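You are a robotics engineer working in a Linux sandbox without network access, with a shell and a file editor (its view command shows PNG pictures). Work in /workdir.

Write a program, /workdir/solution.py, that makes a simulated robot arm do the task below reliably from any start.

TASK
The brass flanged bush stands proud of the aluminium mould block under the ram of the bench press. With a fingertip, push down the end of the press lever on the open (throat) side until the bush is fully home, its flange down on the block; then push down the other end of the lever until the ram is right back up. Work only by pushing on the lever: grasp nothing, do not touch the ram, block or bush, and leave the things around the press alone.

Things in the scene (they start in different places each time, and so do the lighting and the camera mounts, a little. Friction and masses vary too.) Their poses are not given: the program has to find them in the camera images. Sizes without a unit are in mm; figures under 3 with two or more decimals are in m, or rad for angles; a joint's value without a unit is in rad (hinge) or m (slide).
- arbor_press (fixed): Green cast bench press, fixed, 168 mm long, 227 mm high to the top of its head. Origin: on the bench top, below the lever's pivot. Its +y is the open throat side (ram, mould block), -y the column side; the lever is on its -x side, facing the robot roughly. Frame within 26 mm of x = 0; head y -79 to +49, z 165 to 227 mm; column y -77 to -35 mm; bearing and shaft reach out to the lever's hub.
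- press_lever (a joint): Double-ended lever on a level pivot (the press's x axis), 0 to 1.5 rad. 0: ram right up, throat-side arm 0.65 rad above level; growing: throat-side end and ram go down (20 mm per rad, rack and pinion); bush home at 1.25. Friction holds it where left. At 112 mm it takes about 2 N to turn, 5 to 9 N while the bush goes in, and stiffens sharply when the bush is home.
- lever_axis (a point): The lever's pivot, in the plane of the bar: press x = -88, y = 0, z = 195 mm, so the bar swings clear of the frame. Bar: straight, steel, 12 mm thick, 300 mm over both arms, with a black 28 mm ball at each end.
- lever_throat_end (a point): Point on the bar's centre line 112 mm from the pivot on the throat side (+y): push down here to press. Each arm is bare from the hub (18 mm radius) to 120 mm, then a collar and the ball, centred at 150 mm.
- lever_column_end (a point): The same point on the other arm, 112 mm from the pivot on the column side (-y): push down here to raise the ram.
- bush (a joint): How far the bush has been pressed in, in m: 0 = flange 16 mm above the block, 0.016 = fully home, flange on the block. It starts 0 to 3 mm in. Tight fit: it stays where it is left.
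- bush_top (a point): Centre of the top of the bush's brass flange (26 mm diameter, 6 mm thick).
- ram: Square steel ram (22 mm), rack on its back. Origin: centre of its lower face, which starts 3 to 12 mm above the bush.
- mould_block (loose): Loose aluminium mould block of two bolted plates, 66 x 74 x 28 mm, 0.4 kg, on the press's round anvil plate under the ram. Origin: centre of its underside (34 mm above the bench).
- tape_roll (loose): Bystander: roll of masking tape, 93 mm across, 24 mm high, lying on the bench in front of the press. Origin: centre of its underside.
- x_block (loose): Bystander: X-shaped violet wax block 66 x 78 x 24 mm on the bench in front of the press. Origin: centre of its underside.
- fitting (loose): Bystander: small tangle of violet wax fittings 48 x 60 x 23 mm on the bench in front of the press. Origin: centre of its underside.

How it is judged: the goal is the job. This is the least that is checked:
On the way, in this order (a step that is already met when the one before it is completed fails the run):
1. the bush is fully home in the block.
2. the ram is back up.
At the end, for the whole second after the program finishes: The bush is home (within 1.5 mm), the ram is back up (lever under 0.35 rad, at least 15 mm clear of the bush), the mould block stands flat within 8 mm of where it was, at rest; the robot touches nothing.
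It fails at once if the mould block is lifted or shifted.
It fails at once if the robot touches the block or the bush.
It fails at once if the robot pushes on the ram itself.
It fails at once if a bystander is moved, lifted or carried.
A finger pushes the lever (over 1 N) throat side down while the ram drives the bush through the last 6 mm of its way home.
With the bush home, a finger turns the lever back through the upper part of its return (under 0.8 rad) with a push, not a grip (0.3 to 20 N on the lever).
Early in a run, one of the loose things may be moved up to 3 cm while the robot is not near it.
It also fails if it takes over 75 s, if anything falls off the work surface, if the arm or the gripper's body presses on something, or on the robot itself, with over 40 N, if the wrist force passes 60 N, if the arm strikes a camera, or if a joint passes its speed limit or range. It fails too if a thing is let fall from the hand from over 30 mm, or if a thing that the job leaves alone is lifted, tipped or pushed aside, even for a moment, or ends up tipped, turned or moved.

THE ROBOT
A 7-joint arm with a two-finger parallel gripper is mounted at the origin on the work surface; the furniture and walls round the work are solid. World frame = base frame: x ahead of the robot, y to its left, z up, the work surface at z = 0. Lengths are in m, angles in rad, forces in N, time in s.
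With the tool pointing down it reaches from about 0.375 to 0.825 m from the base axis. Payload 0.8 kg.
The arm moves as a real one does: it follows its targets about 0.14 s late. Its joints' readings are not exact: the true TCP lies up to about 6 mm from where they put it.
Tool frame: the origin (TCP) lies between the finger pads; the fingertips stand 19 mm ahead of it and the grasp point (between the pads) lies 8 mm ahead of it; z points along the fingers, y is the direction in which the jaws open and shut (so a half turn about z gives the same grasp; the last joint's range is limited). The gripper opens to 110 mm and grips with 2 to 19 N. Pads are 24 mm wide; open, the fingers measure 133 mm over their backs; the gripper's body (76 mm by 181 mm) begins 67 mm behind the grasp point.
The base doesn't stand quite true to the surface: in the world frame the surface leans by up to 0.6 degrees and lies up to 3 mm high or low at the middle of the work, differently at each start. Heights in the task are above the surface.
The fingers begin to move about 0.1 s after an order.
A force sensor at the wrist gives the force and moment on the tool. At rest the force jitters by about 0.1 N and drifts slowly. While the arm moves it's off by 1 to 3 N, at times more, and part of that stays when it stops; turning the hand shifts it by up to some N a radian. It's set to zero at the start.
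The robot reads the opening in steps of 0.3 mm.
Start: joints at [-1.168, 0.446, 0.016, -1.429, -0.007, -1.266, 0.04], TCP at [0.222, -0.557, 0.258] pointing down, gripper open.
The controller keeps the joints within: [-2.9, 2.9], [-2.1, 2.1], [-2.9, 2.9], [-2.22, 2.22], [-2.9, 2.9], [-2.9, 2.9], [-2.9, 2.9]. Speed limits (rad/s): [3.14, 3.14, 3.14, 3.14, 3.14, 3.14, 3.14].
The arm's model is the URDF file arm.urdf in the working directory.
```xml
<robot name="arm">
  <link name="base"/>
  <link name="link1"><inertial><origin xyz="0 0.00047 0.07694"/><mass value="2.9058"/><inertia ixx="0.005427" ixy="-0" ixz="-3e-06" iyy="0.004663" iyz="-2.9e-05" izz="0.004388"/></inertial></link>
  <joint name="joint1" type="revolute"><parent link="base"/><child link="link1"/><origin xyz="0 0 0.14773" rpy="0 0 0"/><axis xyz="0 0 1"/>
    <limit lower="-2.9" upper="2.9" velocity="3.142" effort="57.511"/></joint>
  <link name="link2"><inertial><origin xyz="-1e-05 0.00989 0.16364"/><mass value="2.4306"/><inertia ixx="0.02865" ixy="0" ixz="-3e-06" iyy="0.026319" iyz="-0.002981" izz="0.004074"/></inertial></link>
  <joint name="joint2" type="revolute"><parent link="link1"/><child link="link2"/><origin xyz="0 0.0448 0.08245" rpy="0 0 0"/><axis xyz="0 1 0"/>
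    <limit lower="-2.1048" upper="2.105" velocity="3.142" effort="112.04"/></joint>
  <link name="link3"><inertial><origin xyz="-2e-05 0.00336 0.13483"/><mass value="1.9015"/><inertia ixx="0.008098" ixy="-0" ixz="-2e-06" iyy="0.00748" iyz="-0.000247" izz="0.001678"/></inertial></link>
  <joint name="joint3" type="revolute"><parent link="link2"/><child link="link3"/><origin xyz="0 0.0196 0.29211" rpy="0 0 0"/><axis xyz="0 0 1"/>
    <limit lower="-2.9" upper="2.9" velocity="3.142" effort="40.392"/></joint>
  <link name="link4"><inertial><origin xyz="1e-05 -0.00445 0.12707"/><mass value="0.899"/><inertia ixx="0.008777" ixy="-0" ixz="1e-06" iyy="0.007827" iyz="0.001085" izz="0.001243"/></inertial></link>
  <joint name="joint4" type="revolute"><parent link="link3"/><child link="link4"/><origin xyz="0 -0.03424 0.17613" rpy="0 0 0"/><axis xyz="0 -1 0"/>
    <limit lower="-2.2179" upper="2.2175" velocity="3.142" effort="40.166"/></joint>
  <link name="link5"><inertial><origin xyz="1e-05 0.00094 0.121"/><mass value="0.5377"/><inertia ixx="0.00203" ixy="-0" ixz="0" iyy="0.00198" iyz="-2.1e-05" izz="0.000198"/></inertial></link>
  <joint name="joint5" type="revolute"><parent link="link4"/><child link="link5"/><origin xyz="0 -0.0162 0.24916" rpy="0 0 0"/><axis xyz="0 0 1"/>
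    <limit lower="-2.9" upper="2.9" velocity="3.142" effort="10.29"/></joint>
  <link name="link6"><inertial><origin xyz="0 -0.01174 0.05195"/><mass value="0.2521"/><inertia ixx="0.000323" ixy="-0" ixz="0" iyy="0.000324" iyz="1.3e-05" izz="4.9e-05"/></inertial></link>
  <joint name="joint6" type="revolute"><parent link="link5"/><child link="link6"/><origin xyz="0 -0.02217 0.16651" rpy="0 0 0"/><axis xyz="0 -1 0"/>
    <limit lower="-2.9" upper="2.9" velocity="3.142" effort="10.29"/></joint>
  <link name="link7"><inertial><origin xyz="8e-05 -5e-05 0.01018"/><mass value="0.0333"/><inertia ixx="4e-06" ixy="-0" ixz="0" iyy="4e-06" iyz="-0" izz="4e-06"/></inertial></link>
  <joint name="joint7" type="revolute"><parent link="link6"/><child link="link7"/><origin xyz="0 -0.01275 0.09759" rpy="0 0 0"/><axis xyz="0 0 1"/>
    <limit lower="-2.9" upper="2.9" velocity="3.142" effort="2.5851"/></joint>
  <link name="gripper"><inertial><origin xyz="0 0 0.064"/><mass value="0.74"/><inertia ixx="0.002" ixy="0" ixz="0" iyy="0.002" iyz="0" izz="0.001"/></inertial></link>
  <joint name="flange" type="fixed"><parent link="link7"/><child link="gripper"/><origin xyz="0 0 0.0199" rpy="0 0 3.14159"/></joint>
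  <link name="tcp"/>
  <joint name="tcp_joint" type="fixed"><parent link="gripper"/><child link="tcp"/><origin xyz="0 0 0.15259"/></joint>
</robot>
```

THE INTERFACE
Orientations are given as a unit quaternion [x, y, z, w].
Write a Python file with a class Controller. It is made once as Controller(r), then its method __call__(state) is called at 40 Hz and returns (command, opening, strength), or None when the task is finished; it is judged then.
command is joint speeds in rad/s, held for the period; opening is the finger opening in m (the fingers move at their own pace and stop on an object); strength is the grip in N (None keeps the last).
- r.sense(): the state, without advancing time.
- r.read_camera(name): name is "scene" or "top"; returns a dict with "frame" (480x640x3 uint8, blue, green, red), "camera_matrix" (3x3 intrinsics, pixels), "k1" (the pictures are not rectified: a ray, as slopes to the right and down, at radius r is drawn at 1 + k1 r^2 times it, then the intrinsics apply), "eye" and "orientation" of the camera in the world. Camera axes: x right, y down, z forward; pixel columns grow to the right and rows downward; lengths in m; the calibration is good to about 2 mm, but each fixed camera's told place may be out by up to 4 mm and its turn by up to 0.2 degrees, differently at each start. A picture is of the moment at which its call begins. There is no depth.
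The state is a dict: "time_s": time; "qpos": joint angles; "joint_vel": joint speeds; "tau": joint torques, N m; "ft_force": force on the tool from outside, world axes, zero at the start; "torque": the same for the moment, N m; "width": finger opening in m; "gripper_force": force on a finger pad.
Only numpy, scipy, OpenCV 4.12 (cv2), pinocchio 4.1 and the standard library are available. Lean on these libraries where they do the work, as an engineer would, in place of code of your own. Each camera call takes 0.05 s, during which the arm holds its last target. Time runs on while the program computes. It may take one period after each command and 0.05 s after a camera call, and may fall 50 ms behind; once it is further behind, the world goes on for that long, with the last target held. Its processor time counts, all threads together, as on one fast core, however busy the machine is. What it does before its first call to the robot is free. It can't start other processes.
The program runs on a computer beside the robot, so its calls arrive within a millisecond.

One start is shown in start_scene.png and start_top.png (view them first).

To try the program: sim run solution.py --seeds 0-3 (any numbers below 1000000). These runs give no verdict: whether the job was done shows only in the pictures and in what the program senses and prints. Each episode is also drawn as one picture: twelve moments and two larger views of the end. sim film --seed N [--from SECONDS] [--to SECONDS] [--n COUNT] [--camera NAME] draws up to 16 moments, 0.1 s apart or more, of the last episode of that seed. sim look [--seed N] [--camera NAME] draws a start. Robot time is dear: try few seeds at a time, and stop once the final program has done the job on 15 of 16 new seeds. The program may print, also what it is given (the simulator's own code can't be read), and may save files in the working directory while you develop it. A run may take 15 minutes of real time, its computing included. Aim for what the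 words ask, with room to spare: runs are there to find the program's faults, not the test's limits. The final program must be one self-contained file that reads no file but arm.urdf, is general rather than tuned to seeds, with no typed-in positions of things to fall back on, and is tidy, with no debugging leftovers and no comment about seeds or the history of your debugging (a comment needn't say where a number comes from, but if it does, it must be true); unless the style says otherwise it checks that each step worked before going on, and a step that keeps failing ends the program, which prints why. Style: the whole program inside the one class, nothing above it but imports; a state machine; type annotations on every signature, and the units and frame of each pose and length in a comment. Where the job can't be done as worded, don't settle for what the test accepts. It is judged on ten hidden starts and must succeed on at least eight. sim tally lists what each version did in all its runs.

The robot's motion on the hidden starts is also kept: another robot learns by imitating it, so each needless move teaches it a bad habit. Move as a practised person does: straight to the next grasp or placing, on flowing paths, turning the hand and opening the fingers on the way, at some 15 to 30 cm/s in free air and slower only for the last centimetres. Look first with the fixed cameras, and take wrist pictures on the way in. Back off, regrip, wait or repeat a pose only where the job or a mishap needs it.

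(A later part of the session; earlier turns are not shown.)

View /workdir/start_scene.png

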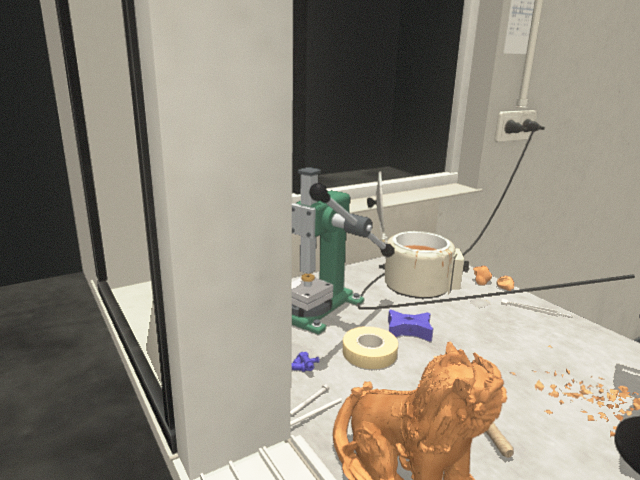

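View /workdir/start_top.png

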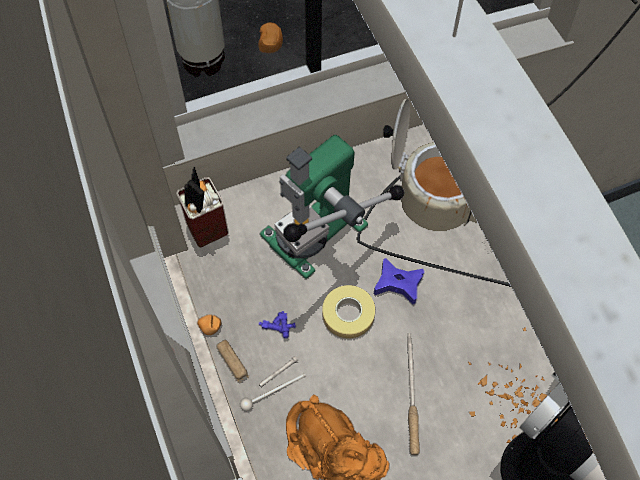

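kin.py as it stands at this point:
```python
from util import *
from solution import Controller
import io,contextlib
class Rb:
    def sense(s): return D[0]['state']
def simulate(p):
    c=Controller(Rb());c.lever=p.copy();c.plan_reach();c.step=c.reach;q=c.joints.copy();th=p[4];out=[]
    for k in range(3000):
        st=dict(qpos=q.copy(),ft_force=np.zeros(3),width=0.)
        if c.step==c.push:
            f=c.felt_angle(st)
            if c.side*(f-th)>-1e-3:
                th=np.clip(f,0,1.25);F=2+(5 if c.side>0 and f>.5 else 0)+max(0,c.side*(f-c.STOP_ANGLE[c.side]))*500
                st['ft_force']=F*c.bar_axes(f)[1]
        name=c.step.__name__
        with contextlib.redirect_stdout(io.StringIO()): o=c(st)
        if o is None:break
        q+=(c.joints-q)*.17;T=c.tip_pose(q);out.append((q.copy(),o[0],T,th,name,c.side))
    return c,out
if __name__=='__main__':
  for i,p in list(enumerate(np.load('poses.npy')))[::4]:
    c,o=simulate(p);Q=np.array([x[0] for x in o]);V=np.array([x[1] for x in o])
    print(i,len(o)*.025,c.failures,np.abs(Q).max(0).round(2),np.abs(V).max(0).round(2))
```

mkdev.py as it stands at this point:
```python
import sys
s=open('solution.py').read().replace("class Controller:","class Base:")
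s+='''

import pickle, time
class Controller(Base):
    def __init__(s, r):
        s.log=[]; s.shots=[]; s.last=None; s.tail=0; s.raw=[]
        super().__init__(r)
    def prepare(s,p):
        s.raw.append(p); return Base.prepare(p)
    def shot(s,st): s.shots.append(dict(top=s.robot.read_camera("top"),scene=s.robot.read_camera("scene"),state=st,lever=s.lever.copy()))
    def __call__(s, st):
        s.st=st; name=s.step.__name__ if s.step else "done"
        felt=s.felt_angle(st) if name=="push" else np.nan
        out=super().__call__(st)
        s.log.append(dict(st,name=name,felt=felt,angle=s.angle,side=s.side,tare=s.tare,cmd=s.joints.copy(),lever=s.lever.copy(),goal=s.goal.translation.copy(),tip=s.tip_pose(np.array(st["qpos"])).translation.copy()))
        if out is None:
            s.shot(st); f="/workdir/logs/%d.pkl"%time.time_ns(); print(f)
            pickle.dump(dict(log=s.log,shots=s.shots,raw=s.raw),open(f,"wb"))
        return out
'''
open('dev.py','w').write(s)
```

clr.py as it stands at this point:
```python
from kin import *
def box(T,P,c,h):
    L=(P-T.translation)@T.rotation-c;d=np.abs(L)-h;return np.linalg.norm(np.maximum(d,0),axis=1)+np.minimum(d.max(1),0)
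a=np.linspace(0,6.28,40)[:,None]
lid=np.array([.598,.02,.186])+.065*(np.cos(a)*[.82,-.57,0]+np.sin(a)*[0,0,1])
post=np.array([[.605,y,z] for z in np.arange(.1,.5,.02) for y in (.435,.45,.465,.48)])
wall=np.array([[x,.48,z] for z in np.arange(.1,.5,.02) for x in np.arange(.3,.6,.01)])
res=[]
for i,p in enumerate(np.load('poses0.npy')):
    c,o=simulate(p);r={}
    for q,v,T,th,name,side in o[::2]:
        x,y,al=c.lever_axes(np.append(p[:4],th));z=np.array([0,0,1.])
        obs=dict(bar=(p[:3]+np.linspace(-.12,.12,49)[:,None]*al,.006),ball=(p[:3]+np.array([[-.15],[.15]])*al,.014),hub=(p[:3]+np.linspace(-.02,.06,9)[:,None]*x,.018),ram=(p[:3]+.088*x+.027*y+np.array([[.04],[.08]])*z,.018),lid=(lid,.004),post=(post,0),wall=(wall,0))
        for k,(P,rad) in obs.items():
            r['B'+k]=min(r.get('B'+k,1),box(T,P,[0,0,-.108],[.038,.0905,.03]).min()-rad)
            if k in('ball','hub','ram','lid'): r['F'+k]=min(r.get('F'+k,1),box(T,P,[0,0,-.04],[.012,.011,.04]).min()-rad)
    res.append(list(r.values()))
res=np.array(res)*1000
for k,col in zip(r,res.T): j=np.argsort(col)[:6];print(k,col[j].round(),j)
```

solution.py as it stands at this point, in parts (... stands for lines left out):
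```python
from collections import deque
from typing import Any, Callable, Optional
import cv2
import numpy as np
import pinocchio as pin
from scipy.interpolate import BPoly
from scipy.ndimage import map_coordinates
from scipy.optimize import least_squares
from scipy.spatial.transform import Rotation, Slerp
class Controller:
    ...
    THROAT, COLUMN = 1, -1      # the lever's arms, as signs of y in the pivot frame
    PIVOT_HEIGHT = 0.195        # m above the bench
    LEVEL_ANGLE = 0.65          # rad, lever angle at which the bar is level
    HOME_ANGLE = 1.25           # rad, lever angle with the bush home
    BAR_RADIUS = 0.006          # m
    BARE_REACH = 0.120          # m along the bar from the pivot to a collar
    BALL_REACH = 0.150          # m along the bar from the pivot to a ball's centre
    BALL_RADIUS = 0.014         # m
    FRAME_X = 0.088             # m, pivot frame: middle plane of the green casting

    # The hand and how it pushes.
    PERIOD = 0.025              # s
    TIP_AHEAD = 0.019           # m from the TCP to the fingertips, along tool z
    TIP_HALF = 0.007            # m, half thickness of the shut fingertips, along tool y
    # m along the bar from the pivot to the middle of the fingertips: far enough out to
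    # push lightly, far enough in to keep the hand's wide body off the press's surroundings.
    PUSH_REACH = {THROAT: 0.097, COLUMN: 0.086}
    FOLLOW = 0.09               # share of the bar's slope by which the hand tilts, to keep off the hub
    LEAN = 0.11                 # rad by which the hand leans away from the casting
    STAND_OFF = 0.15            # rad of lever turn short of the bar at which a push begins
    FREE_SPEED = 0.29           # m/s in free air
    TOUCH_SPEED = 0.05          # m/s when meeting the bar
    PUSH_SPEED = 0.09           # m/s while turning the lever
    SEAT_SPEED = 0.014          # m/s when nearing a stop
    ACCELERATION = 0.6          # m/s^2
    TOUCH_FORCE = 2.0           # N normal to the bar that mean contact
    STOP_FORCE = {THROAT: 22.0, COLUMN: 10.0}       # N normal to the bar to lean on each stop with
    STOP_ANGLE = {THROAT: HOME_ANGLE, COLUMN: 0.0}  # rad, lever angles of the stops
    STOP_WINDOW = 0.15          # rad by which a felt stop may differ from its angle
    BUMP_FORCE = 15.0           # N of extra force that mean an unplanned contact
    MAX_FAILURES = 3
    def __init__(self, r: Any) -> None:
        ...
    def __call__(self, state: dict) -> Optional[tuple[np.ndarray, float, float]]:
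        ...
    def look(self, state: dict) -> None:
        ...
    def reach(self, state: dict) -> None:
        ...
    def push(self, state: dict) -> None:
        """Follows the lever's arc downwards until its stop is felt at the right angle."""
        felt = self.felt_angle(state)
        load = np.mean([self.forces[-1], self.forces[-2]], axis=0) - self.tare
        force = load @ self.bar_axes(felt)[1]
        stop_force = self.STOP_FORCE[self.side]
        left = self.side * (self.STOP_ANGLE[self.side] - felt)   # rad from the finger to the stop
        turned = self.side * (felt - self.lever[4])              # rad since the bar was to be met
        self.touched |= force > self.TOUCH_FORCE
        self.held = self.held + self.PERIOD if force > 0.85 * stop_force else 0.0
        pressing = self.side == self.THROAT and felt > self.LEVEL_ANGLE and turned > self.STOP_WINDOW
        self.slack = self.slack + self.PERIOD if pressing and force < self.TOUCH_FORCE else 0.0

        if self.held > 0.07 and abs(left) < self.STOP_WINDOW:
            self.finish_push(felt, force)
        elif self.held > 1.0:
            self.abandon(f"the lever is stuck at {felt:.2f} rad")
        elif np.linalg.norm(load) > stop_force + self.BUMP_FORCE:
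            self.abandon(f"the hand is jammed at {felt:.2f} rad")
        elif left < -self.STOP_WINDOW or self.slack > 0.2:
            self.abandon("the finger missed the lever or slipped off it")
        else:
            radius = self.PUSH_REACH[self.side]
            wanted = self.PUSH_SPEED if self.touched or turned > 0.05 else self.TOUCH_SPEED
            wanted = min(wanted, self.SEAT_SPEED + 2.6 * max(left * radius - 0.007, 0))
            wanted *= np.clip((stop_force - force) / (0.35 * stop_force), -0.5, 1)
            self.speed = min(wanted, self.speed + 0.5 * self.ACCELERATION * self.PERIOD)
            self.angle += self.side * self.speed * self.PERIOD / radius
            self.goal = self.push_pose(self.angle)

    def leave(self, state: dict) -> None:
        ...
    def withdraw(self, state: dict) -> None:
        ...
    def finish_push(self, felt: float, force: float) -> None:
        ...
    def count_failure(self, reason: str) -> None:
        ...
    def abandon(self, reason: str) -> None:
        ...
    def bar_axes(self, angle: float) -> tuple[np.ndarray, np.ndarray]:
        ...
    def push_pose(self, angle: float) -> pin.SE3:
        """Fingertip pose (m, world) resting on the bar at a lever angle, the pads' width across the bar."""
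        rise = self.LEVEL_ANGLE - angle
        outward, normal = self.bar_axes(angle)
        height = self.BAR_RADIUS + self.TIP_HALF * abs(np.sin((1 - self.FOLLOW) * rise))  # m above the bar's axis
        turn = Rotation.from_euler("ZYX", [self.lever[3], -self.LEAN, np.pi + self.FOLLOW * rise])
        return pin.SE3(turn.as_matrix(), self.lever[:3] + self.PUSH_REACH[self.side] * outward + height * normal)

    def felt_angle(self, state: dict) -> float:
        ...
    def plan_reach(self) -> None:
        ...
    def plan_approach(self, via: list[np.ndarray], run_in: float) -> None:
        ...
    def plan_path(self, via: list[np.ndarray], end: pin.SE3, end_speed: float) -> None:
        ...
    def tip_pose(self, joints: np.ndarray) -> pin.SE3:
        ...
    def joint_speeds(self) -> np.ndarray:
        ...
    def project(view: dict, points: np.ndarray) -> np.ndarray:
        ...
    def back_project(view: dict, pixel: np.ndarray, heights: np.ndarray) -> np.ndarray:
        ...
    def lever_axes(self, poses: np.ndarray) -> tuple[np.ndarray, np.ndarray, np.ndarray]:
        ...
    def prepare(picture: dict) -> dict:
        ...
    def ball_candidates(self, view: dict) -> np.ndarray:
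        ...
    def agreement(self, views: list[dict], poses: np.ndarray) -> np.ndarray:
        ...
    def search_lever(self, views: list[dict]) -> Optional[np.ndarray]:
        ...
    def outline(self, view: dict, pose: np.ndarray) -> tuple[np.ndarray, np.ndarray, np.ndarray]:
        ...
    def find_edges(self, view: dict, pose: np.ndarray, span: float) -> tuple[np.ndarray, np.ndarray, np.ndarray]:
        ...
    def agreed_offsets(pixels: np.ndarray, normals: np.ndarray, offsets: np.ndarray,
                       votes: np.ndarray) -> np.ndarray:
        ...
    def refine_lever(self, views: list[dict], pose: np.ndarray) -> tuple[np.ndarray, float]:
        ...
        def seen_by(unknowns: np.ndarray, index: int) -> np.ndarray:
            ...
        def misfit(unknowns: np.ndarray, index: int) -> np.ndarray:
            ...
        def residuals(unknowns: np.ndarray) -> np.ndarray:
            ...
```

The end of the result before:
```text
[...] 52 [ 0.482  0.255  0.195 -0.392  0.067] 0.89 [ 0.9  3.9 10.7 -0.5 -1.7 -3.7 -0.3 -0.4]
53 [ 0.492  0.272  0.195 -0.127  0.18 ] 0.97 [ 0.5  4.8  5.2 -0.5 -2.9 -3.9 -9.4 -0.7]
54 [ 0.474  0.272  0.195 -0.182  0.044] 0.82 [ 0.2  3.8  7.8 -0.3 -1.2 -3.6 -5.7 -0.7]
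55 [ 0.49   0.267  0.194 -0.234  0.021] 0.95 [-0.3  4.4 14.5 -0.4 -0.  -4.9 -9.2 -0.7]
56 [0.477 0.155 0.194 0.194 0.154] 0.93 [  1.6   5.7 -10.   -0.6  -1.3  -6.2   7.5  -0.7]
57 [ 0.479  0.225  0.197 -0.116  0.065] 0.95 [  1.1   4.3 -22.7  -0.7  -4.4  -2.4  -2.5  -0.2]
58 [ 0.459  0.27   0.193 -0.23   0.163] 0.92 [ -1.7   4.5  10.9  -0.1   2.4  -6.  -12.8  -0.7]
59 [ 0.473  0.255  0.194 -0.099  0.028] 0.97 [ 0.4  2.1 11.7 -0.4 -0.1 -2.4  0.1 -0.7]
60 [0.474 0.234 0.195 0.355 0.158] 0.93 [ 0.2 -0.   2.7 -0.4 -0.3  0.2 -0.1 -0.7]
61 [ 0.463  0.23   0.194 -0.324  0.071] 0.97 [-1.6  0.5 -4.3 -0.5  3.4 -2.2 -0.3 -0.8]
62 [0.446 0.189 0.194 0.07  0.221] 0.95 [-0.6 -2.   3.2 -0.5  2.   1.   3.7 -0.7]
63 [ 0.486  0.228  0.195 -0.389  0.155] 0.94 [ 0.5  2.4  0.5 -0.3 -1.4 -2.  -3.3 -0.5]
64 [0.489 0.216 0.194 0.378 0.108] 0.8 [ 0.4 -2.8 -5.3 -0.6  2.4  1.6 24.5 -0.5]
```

```bash
cd /workdir; cat > summ.py <<'E'
from kin import *
import sys
c=Controller(Rb());rows=[]
for f in sorted(glob.glob('logs/*'))[-int(sys.argv[1]):]:
    L=pickle.load(open(f,'rb'));s=L['shots'][-1];p=s['lever'];print(f,p.round(3));c.lever=p;Rz=R.from_euler('z',-p[3])
    print(' end fit',c.refine_lever([c.prepare(s[n]) for n in('top','scene')],p)[0].round(3))
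    for side in(1,-1):
        c.side=side;ls=[l for l in L['log'] if l['name']=='push' and l['side']==side and np.isfinite(l['felt'])][::-6][::-1]
        print(' felt',' '.join('%5.2f'%l['felt'] for l in ls))
        print(' Fn  ',' '.join('%5.1f'%((l['ft_force']-l['tare'])@c.bar_axes(l['felt'])[1]) for l in ls))
        print(' Ft  ',' '.join('%5.1f'%((l['ft_force']-l['tare'])@c.bar_axes(l['felt'])[0]) for l in ls))
        print(' Fx  ',' '.join('%5.1f'%Rz.apply(l['ft_force']-l['tare'])[0] for l in ls))
        print(' x   ',' '.join('%5.1f'%(1000*Rz.apply(l['tip']-p[:3])[0]) for l in ls))
    row=[]
    for n in('top','scene'):
        v=s[n];u=(proj(v,p[:3]+[.04,0,-.03])[0]-110).astype(int);im=cv2.resize(v['frame'][u[1]:u[1]+220,u[0]:u[0]+220],None,fx=2,fy=2,interpolation=cv2.INTER_CUBIC);row.append(im)
    rows.append(np.vstack(row))
cv2.imwrite('z.png',np.hstack(rows))
E
python kin.py >/dev/null && python mkdev.py && for s in 28 41 19 50; do sim run dev.py --seeds $s; done; python summ.py 4
```

View /workdir/z.png

```text
seed 28: ran (11.92 s, 0.19 s of it while the program computed)
  peaks (forces smoothed over 0.04 s; joint_speed as a share of its limit): {'wrist_N': 25.86, 'joint_speed': 0.19}
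  printed:
    lever found: pivot [0.494 0.29  0.195] m, yaw -0.37 rad, angle 0.15 rad
    bush home: 20 N at 1.22 rad
    ram up: 13 N at 0.05 rad
    /workdir/logs/1799218783420763851.pkl
seed 28 drawn, picture: /workdir/pics/film_10_28.png
1 run
seed 41: ran (11.4 s, 0.15 s of it while the program computed)
  peaks (forces smoothed over 0.04 s; joint_speed as a share of its limit): {'wrist_N': 27.53, 'joint_speed': 0.19}
  printed:
    lever found: pivot [0.497 0.219 0.195] m, yaw 0.26 rad, angle 0.11 rad
    bush home: 20 N at 1.20 rad
    ram up: 10 N at 0.01 rad
    /workdir/logs/1799218814806654182.pkl
seed 41 drawn, picture: /workdir/pics/film_11_41.png
1 run
seed 19: ran (12.24 s, 0.14 s of it while the program computed)
  peaks (forces smoothed over 0.04 s; joint_speed as a share of its limit): {'wrist_N': 27.62, 'joint_speed': 0.2}
  printed:
    lever found: pivot [0.47  0.292 0.195] m, yaw -0.35 rad, angle 0.09 rad
    bush home: 20 N at 1.25 rad
    ram up: 12 N at 0.03 rad
    /workdir/logs/1799218846965495872.pkl
seed 19 drawn, picture: /workdir/pics/film_12_19.png
1 run
seed 50: ran (11.81 s, 0.16 s of it while the program computed)
  peaks (forces smoothed over 0.04 s; joint_speed as a share of its limit): {'wrist_N': 27.31, 'joint_speed': 0.2}
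  printed:
    lever found: pivot [0.489 0.216 0.194] m, yaw 0.38 rad, angle 0.11 rad
    bush home: 20 N at 1.24 rad
    ram up: 10 N at -0.00 rad
    /workdir/logs/1799218880936612489.pkl
seed 50 drawn, picture: /workdir/pics/film_13_50.png
1 run
logs/1799218783420763851.pkl [ 0.494  0.29   0.195 -0.368  0.   ]
 end fit [ 0.495  0.29   0.195 -0.371 -0.008]
 felt -0.10  0.01  0.09  0.17  0.29  0.43  0.55  0.67  0.79  0.92  1.04  1.12  1.17  1.20  1.21  1.22  1.22
 Fn     0.5  -0.1   4.3   2.8   3.0   2.6   9.9  11.1  10.7  10.8   9.8   9.5   9.5  11.1  14.0  17.1  19.3
 Ft    -0.5  -0.6  -0.8  -1.1  -1.7  -1.7  -6.1  -8.4  -8.8  -8.8  -7.5  -7.9  -7.2  -8.8 -10.9 -12.6 -14.2
 Fx    -0.1   0.3  -0.7  -0.7  -0.1   0.5  -3.3  -4.2  -2.5  -3.1  -2.9  -1.8  -1.3  -1.1  -2.9  -4.4  -5.6
 x     -1.0   0.3   0.7   0.8   0.8   0.7   0.8   1.6   2.3   2.7   2.9   3.1   3.1   3.1   3.2   3.3   3.3
 felt  1.48  1.35  1.29  1.20  1.04  0.88  0.73  0.58  0.42  0.27  0.15  0.07  0.05
 Fn    -1.1  -0.8   4.4   3.9   4.1   3.9   4.3   5.5   4.6   4.9   4.4   3.3  13.8
 Ft     0.0  -0.8  -0.6  -1.4  -2.9  -3.7  -3.7  -4.3  -4.0  -4.2  -2.8  -3.2  -5.1
 Fx    -0.1  -0.4  -0.3   1.7   1.9   1.2   0.1   0.2   0.3  -0.2   0.1  -0.0  -3.7
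 x      0.0   1.4   1.8   1.7   1.4   1.0   0.7   0.9   1.0   1.0   1.0   1.0   1.2
logs/1799218814806654182.pkl [0.497 0.219 0.195 0.263 0.   ]
 end fit [0.496 0.222 0.196 0.26  0.007]
 felt -0.13 -0.03  0.05  0.12  0.21  0.35  0.49  0.62  0.76  0.90  1.03  1.14  1.19  1.20
 Fn    -0.4   0.9   0.7   3.1   3.0   2.9   3.4  11.9  12.3  13.2  12.1  12.1  15.3  19.9
 Ft    -1.1  -0.2  -0.3   0.2   0.6  -0.3  -0.9  -2.1  -4.4  -6.4  -8.2 -10.0 -14.3 -14.9
 Fx    -0.3   0.5  -0.1  -1.4  -0.6   0.9   1.7  -3.0  -3.7  -4.1  -4.2  -3.6  -5.8  -8.9
 x     -3.4  -1.2   0.5   1.5   1.5   1.4   1.3   1.5   1.6   1.7   1.7   1.8   1.9   2.0
 felt  1.45  1.34  1.27  1.15  0.99  0.83  0.65  0.49  0.34  0.20  0.11  0.06  0.04  0.01  0.01
 Fn     0.2   4.4   5.3   5.4   4.0   4.9   5.1   5.3   3.7   3.6   4.0   3.7   3.4   3.7  10.8
 Ft     0.1  -0.8  -1.9  -3.8  -5.7  -5.4  -5.7  -4.9  -5.7  -5.3  -4.1  -4.6  -4.6  -4.8  -7.4
 Fx    -0.2  -1.2  -1.5  -1.6  -0.8  -1.3  -2.1  -1.0  -1.4  -1.2  -0.2  -0.5  -0.6  -0.7  -4.9
 x      1.3   0.7   0.8   0.8   0.8   1.1   1.3   1.5   1.6   1.7   1.7   1.7   1.7   1.7   1.9
logs/1799218846965495872.pkl [ 0.47   0.292  0.195 -0.35   0.   ]
 end fit [ 0.47   0.292  0.195 -0.351 -0.005]
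 felt -0.19 -0.07  0.02  0.09  0.20  0.34  0.48  0.61  0.72  0.85  0.97  1.08  1.15  1.19  1.21  1.23  1.23  1.24  1.24
 Fn    -0.5   1.1   0.6   2.7   2.4   3.2   2.4   9.8  11.2  10.7  10.6  10.3   9.8   8.9   9.3  11.5  14.5  17.1  19.5
 Ft     0.4   0.2   0.9  -0.3  -2.4  -2.7  -2.9  -7.7 -10.3 -10.4 -11.1 -10.8 -10.3 -10.0 -10.3 -11.9 -13.8 -15.5 -17.3
 Fx     0.4   0.6   0.1   0.2   0.4   0.1   0.9  -3.3  -4.3  -4.0  -4.1  -3.8  -2.6  -1.6  -1.6  -2.1  -3.8  -4.8  -6.2
 x     -2.2  -0.3   0.4   0.5   0.6   0.6   0.6   0.7   1.2   1.7   2.1   2.3   2.5   2.5   2.5   2.5   2.6   2.6   2.7
 felt  1.48  1.35  1.28  1.21  1.07  0.91  0.76  0.61  0.45  0.29  0.16  0.08  0.04  0.03
 Fn    -0.5  -0.7   3.4   4.8   4.2   3.5   3.6   4.8   4.2   4.4   3.9   4.1   3.3  12.9
 Ft    -1.0  -0.4   0.4   0.8  -0.7  -2.1  -2.8  -2.2  -4.3  -4.3  -5.4  -4.6  -3.9  -5.8
 Fx     0.0  -0.3  -0.1   0.6   1.9   2.1   1.4   0.5   1.5   1.1   1.0   0.3   0.1  -2.7
 x      0.1   1.4   2.0   2.0   1.9   2.0   1.9   1.8   1.8   1.8   1.8   1.5   1.4   1.6
logs/1799218880936612489.pkl [0.489 0.216 0.194 0.378 0.   ]
 end fit [ 0.489  0.217  0.194  0.373 -0.007]
 felt -0.08  0.01  0.09  0.17  0.28  0.43  0.55  0.70  0.84  0.97  1.09  1.17  1.21  1.23  1.24  1.24
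 Fn     0.7   0.9   0.6   3.0   3.1   2.9   9.7  12.3  11.0  12.1  11.3  10.5  10.1  11.2  15.9  19.6
 Ft     0.3   0.4   0.0   1.0  -0.2  -0.5  -0.6  -3.0  -3.6  -5.6  -6.6  -8.4  -9.3 -10.6 -12.4 -13.4
 Fx    -0.5   0.3   0.1  -2.3  -2.1  -2.3  -6.4  -6.8  -6.0  -6.7  -6.0  -6.4  -6.0  -6.6  -9.4 -11.5
 x     -0.6   0.2   0.3   0.5   0.5   0.4   0.4   0.6   0.6   0.6   0.6   0.7   0.7   0.8   0.9   1.0
 felt  1.53  1.42  1.32  1.24  1.14  0.99  0.83  0.65  0.50  0.34  0.20  0.10  0.06  0.03  0.01 -0.00
 Fn     0.3  -0.3  -0.2   4.1   4.9   5.1   5.2   5.1   5.6   4.7   3.9   4.4   4.0   4.0   4.3  10.4
 Ft    -0.1  -0.1   0.5   2.1   1.2   1.9   0.9  -0.3  -1.6  -1.8  -3.0  -3.8  -3.9  -4.1  -4.3  -6.8
 Fx    -0.2   0.0   0.0  -1.9  -1.8  -0.9  -1.6  -1.8  -1.4  -1.3  -1.6  -1.3  -0.7  -1.5  -1.1  -4.7
 x     -0.4   1.6   0.6   0.8   0.8   0.8   0.7   0.7   0.7   0.7   0.7   0.6   0.7   0.8   0.9   1.1
```

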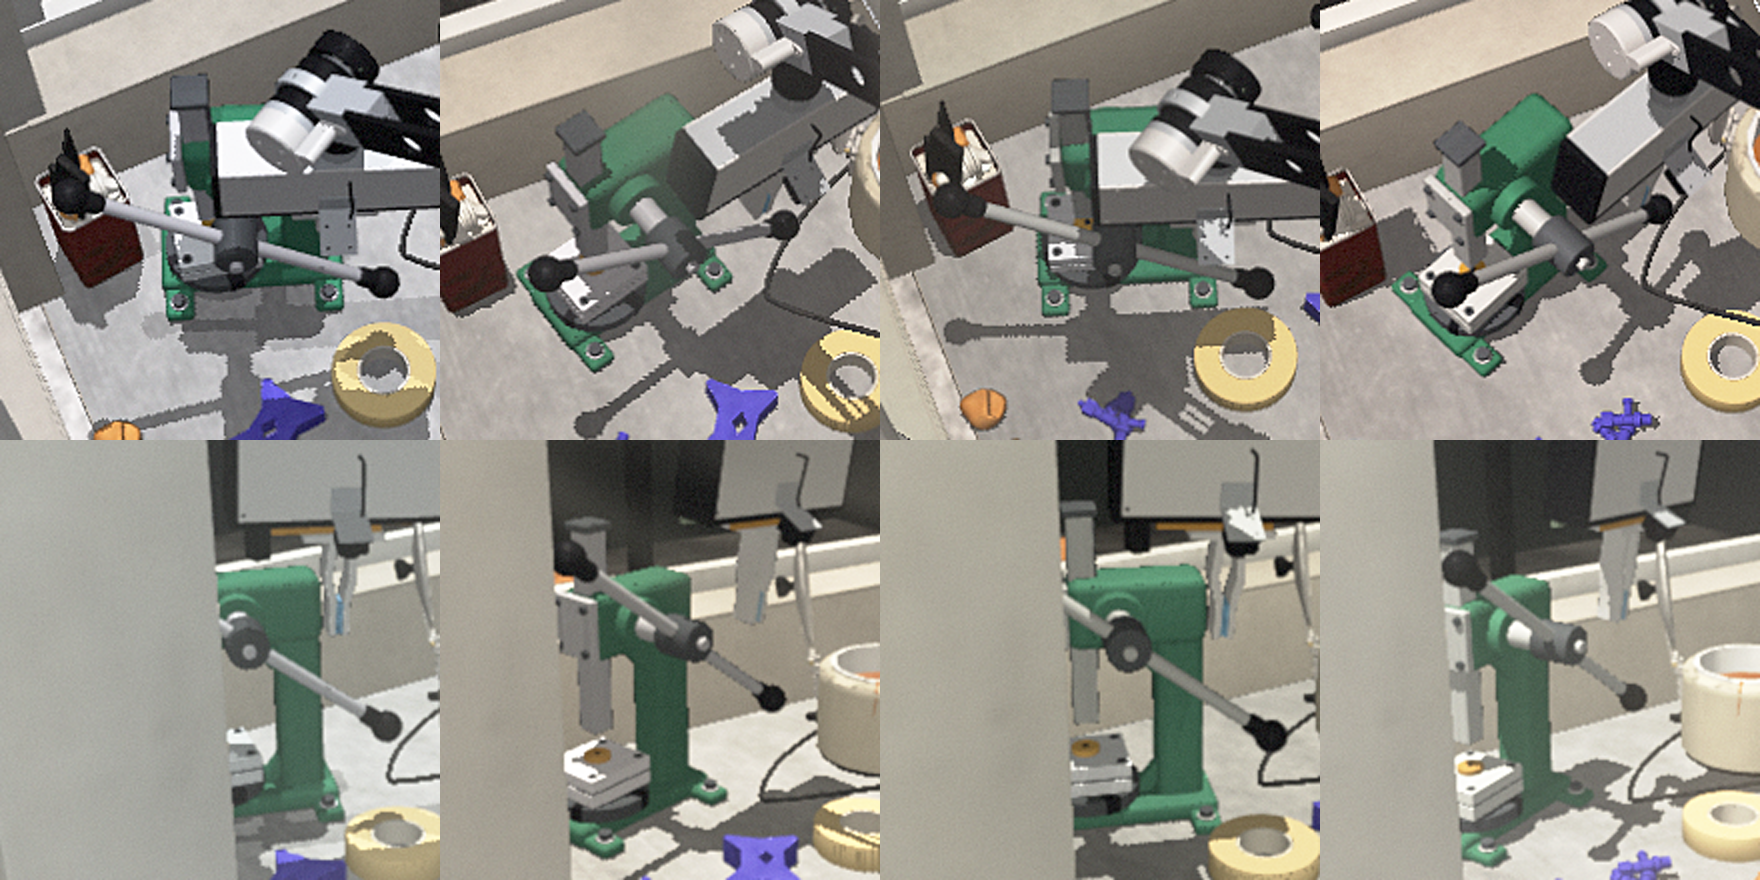

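```bash
cd /workdir; python - <<'E'
s=open('solution.py').read()
def rep(a,b):
    global s
    assert a in s,a
    s=s.replace(a,b)
rep("TIP_HALF = 0.007 ","TIP_HALF = 0.0115")
rep("{THROAT: 0.097, COLUMN: 0.086}\n","{THROAT: 0.100, COLUMN: 0.090}\n    ROLL = 0.008                # m that the fingertips roll towards the hub per rad of push\n")
rep("""        turn = Rotation.from_euler("ZYX\"""","""        reach = self.PUSH_REACH[self.side] + self.ROLL * self.side * rise  # m along the bar from the pivot
        turn = Rotation.from_euler("ZYX\"""")
rep("self.PUSH_REACH[self.side] * outward","reach * outward")
rep("SEAT_SPEED = 0.014","SEAT_SPEED = 0.013")
rep("left * radius - 0.007","left * radius - 0.005")
open('solution.py','w').write(s)
s=open('summ.py').read()
rep("    row=[]","    print(' peak column N',max(np.linalg.norm(l['ft_force']-l['tare']) for l in L['log'] if l['side']<0 and l['name'] in('push','leave') and l['angle']<1).round(1))\n    row=[]")
open('summ.py','w').write(s)
E
python clr.py && python mkdev.py && cp dev.py fault.py && cat >> fault.py <<'E'
    def refine_lever(s,v,p):
        p,q=super().refine_lever(v,p)
        if s.failures==0: p[:3]-=0.028*s.lever_axes(p)[0]
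        return p,q
    def finish_push(s,f,F):
        if s.failures==1 and s.side==1: s.lever[:3]-=0.028*s.lever_axes(s.lever)[0]
        super().finish_push(f,F)
E
sim run dev.py --seeds 14 && sim run dev.py --seeds 15 && sim run fault.py --seeds 20; python summ.py 3
```

```text
Bbar [20. 20. 20. 20. 20. 20.] [50 44 35  1 41  9]
Bball [43. 43. 43. 43. 43. 43.] [28 15 19 52 40  4]
Fball [18. 18. 18. 18. 18. 18.] [16 55 29 31  5  9]
Bhub [17. 17. 17. 17. 17. 17.] [ 4 46 52 26  1 53]
Fhub [26. 26. 26. 26. 26. 26.] [44 35 50  1 56 45]
Bram [41. 41. 41. 41. 41. 41.] [43 17 14 60 22  3]
Fram [44. 48. 49. 49. 50. 51.] [11  4 15 21 28 40]
Blid [-1. -1.  1.  2.  4.  5.] [14 50  9 31 41 45]
Flid [20. 23. 27. 29. 31. 33.] [43 46 56 17 14  9]
Bpost [ 8. 17. 20. 23. 28. 32.] [28 15  4 40 52 21]
Bwall [-1.  0.  6.  9.  9. 10.] [19 28 15 58 53  7]
seed 14: ran (12.56 s, 0.18 s of it while the program computed)
  peaks (forces smoothed over 0.04 s; joint_speed as a share of its limit): {'wrist_N': 21.63, 'joint_speed': 0.2}
  printed:
    lever found: pivot [0.489 0.188 0.195] m, yaw 0.29 rad, angle 0.14 rad
    bush home: 20 N at 1.32 rad
    ram up: 10 N at 0.01 rad
    /workdir/logs/1799218968094955279.pkl
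seed 14 drawn, picture: /workdir/pics/film_14_14.png
1 run
seed 15: ran (13.62 s, 0.17 s of it while the program computed)
  peaks (forces smoothed over 0.04 s; joint_speed as a share of its limit): {'wrist_N': 20.47, 'joint_speed': 0.19}
  printed:
    lever found: pivot [0.482 0.28  0.195] m, yaw -0.36 rad, angle 0.12 rad
    bush home: 19 N at 1.29 rad
    ram up: 11 N at -0.07 rad
    /workdir/logs/1799219004495267958.pkl
seed 15 drawn, picture: /workdir/pics/film_15_15.png
1 run
seed 20: ran (25.56 s, 0.43 s of it while the program computed)
  peaks (forces smoothed over 0.04 s; joint_speed as a share of its limit): {'wrist_N': 21.37, 'joint_speed': 0.24}
  printed:
    lever found: pivot [0.428 0.211 0.196] m, yaw 0.02 rad, angle 0.21 rad
    trying again: the finger missed the lever or slipped off it
    lever found: pivot [0.457 0.212 0.196] m, yaw 0.02 rad, angle 0.21 rad
    bush home: 19 N at 1.25 rad
    trying again: the finger missed the lever or slipped off it
    lever found: pivot [0.457 0.211 0.196] m, yaw 0.02 rad, angle 1.26 rad
    ram up: 11 N at -0.06 rad
    /workdir/logs/1799219062204614475.pkl
seed 20 drawn, picture: /workdir/pics/film_16_20.png
1 run
logs/1799218968094955279.pkl [0.489 0.188 0.195 0.294 0.   ]
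 end fit [0.49  0.188 0.195 0.292 0.004]
 felt -0.05  0.03  0.12  0.19  0.30  0.43  0.56  0.70  0.83  0.96  1.08  1.16  1.20  1.22  1.24  1.26  1.28  1.30  1.30  1.31  1.32
 Fn     0.5   0.6   1.6   1.6   2.9   2.2   8.9  10.0  10.9  10.3   9.6   9.7   9.5   9.6   9.7   9.6   9.8  12.3  14.7  17.4  19.5
 Ft     0.2  -0.6   0.3   1.4   1.6   1.6   2.7   2.3   1.5   1.4   1.3   0.9  -0.1  -0.1   0.5   2.0   2.7   2.4   0.9  -0.6  -1.8
 Fx     0.2  -0.0  -0.8  -1.5  -1.5  -1.3  -4.6  -4.6  -3.4  -3.8  -3.8  -1.7  -1.8  -1.8  -1.8  -1.3  -1.8  -2.1  -3.8  -5.5  -7.0
 x     -0.8   0.1   0.3   0.5   0.6   0.7   0.9   1.1   1.2   1.2   1.2   1.3   1.3   1.3   1.3   1.3   1.3   1.3   1.4   1.4   1.5
 felt  1.50  1.41  1.33  1.26  1.17  1.04  0.90  0.73  0.57  0.43  0.29  0.16  0.08  0.04  0.02  0.01
 Fn    -0.3  -0.3  -0.4   3.6   4.7   4.4   3.9   4.8   5.2   5.4   5.5   4.5   4.7   4.4   4.7  10.1
 Ft     0.1   0.4   0.7   2.5   4.0   4.0   3.9   4.1   6.3   5.7   5.6   5.3   5.0   3.6   3.4   2.5
 Fx    -0.8  -0.8  -0.7  -1.2  -3.1  -2.0  -2.2  -2.0  -1.1  -1.2   0.2  -0.1   0.6   0.6   0.7  -2.1
 x     -1.3   1.4   0.7   0.7   0.8   0.9   0.9   1.0   1.1   1.2   1.2   1.1   1.1   1.1   1.2   1.4
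 peak column N 12.7
logs/1799219004495267958.pkl [ 0.482  0.28   0.195 -0.359  0.   ]
 end fit [ 0.482  0.279  0.195 -0.36  -0.016]
 felt -0.18 -0.06  0.03  0.11  0.18  0.26  0.38  0.51  0.64  0.76  0.88  1.00  1.10  1.16  1.20  1.22  1.24  1.26  1.27  1.28  1.28  1.29  1.29
 Fn    -0.8   0.3   0.1   0.1   1.3   1.7   2.6   1.8   9.6   9.7   9.3  10.2   9.7   9.9  10.3   9.9   9.9  10.0  11.4  13.6  15.5  17.8  19.2
 Ft    -0.2  -1.0  -0.3  -0.4  -0.1   0.4   1.6  -0.6  -0.5   0.1   1.3   1.9   4.4   4.5   5.3   5.8   6.7   6.8   6.9   5.8   4.5   3.1   2.0
 Fx     0.5   1.0   0.8   0.8   0.6   1.5   1.2  -0.5  -2.0  -2.3  -1.9  -0.5   0.6   1.4   2.8   2.8   2.7   3.2   3.0   1.9   1.2   0.0  -0.1
 x     -1.5  -0.2   0.5   0.5   0.5   0.5   0.4   0.6   0.6   0.6   0.6   0.5   0.5   0.4   0.3   0.3   0.3   0.2   0.3   0.3   0.4   0.4   0.4
 felt  1.46  1.35  1.27  1.22  1.10  0.95  0.82  0.65  0.49  0.34  0.20  0.11  0.05  0.02  0.00 -0.02 -0.04 -0.06 -0.07
 Fn    -0.7  -0.8  -0.4   4.3   3.1   2.9   3.7   4.4   5.0   5.2   4.7   4.8   4.2   4.5   4.6   4.6   4.7   4.6  11.8
 Ft    -0.3  -0.3  -0.4   3.7   4.1   5.3   5.0   5.0   5.0   6.1   5.5   4.5   4.6   4.7   4.6   4.6   4.0   4.3   2.4
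 Fx     0.0   0.1   0.3  -0.4  -0.8  -1.2  -0.8   0.1   0.5   0.3   0.0   0.6   0.8   0.7   0.3  -0.1  -0.0  -0.1  -2.3
 x      0.3   1.5   1.5   1.6   1.6   1.6   1.6   1.7   1.7   1.8   1.7   1.7   1.6   1.6   1.6   1.7   1.7   1.7   1.8
 peak column N 14.4
logs/1799219062204614475.pkl [0.457 0.211 0.196 0.023 0.   ]
 end fit [0.458 0.208 0.194 0.022 0.01 ]
 felt  0.03  0.11  0.19  0.27  0.33  0.45  0.61  0.76 -0.05  0.06  0.14  0.22  0.29  0.37  0.50  0.63  0.76  0.89  1.02  1.12  1.18  1.21  1.23  1.24  1.25  1.25
 Fn    -0.5  -0.4  -0.4  -0.6  -0.6  -0.3  -0.8  -0.6   0.2  -0.2  -0.5  -0.8   1.9   2.6   2.3  10.3  10.8  10.4  11.5  10.7  10.6  10.3  11.2  14.5  17.3  19.1
 Ft    -0.7  -1.1  -1.2  -0.6   0.4  -0.6  -0.5  -0.2  -0.3  -0.5  -0.2  -0.0   0.2   1.2   2.7   2.8   2.6   2.0   1.7   1.7   0.5   0.0   0.7  -0.5  -1.4  -2.4
 Fx    -0.1  -0.3  -0.4  -0.2  -0.1   0.3   0.1  -0.5  -0.1   0.5   0.5  -0.4  -0.1  -0.3  -0.1  -2.0  -2.6  -2.3  -1.9  -0.8   0.5   1.1   0.4  -1.8  -3.5  -4.7
 x    -33.1 -30.7 -29.3 -28.3 -26.5 -26.6 -27.8 -28.2   0.6   0.3   0.1  -0.2  -0.1   0.0   0.0   0.2   0.4   0.4   0.5   0.5   0.5   0.5   0.5   0.6   0.7   0.7
 felt  1.25  1.41  1.32  1.25  1.17  1.09  0.95  0.79  0.61  0.45  0.30  0.17  0.09  0.04  0.02 -0.00 -0.02 -0.04 -0.06 -0.09 -0.11 -0.14  1.52  1.41  1.33  1.27  1.13  0.98  0.82  0.64  0.49  0.34  0.21  0.11  0.06  0.03  0.01 -0.01 -0.03 -0.05 -0.06
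 Fn    19.5  -0.2  -0.2  -0.3  -0.3  -0.1   0.6  -1.0  -0.2  -0.2  -0.2  -0.4  -0.3  -0.6  -0.8  -0.7  -0.7  -1.0  -0.9  -0.4  -0.3  -0.9   0.6   0.4   1.1   4.4   5.3   4.5   4.1   5.7   5.8   5.2   5.5   5.3   5.6   5.0   5.2   5.0   5.0   5.0  11.3
 Ft     2.8  -1.0  -1.6  -1.0  -1.2  -1.6  -0.8  -0.8  -0.3  -0.4  -0.6   0.0  -0.4  -0.4   0.1  -0.0  -0.1  -0.1  -0.1   0.1   0.2  -0.0  -0.1   1.1   0.6   1.8   1.4  -1.3  -1.0  -2.5  -3.9  -3.1  -0.5   1.6   2.1   2.1   2.1   1.9   2.7   2.9   1.5
 Fx    -4.8  -0.3   0.3   0.5   0.0  -1.2   0.3   0.2   0.6  -0.3   0.2  -0.1  -0.0  -0.0   0.3   0.2   0.1   0.1   0.0   0.2   0.1   0.0   0.4  -0.4   0.0  -2.3  -2.0  -0.8  -1.2   0.1  -0.9  -0.0   2.1   2.4   3.1   2.2   2.7   2.2   2.7   2.5   0.7
 x      0.7 -28.4 -28.0 -28.0 -28.1 -27.9 -28.0 -28.1 -28.2 -28.0 -28.0 -28.2 -28.1 -28.0 -27.9 -27.9 -27.8 -27.7 -27.7 -27.8 -27.9 -28.0   0.6   0.6   0.2   0.5   0.6   0.6   0.8   0.9   1.0   1.1   1.1   1.0   1.0   1.0   1.1   1.1   1.1   1.0   1.2
 peak column N 13.5
```

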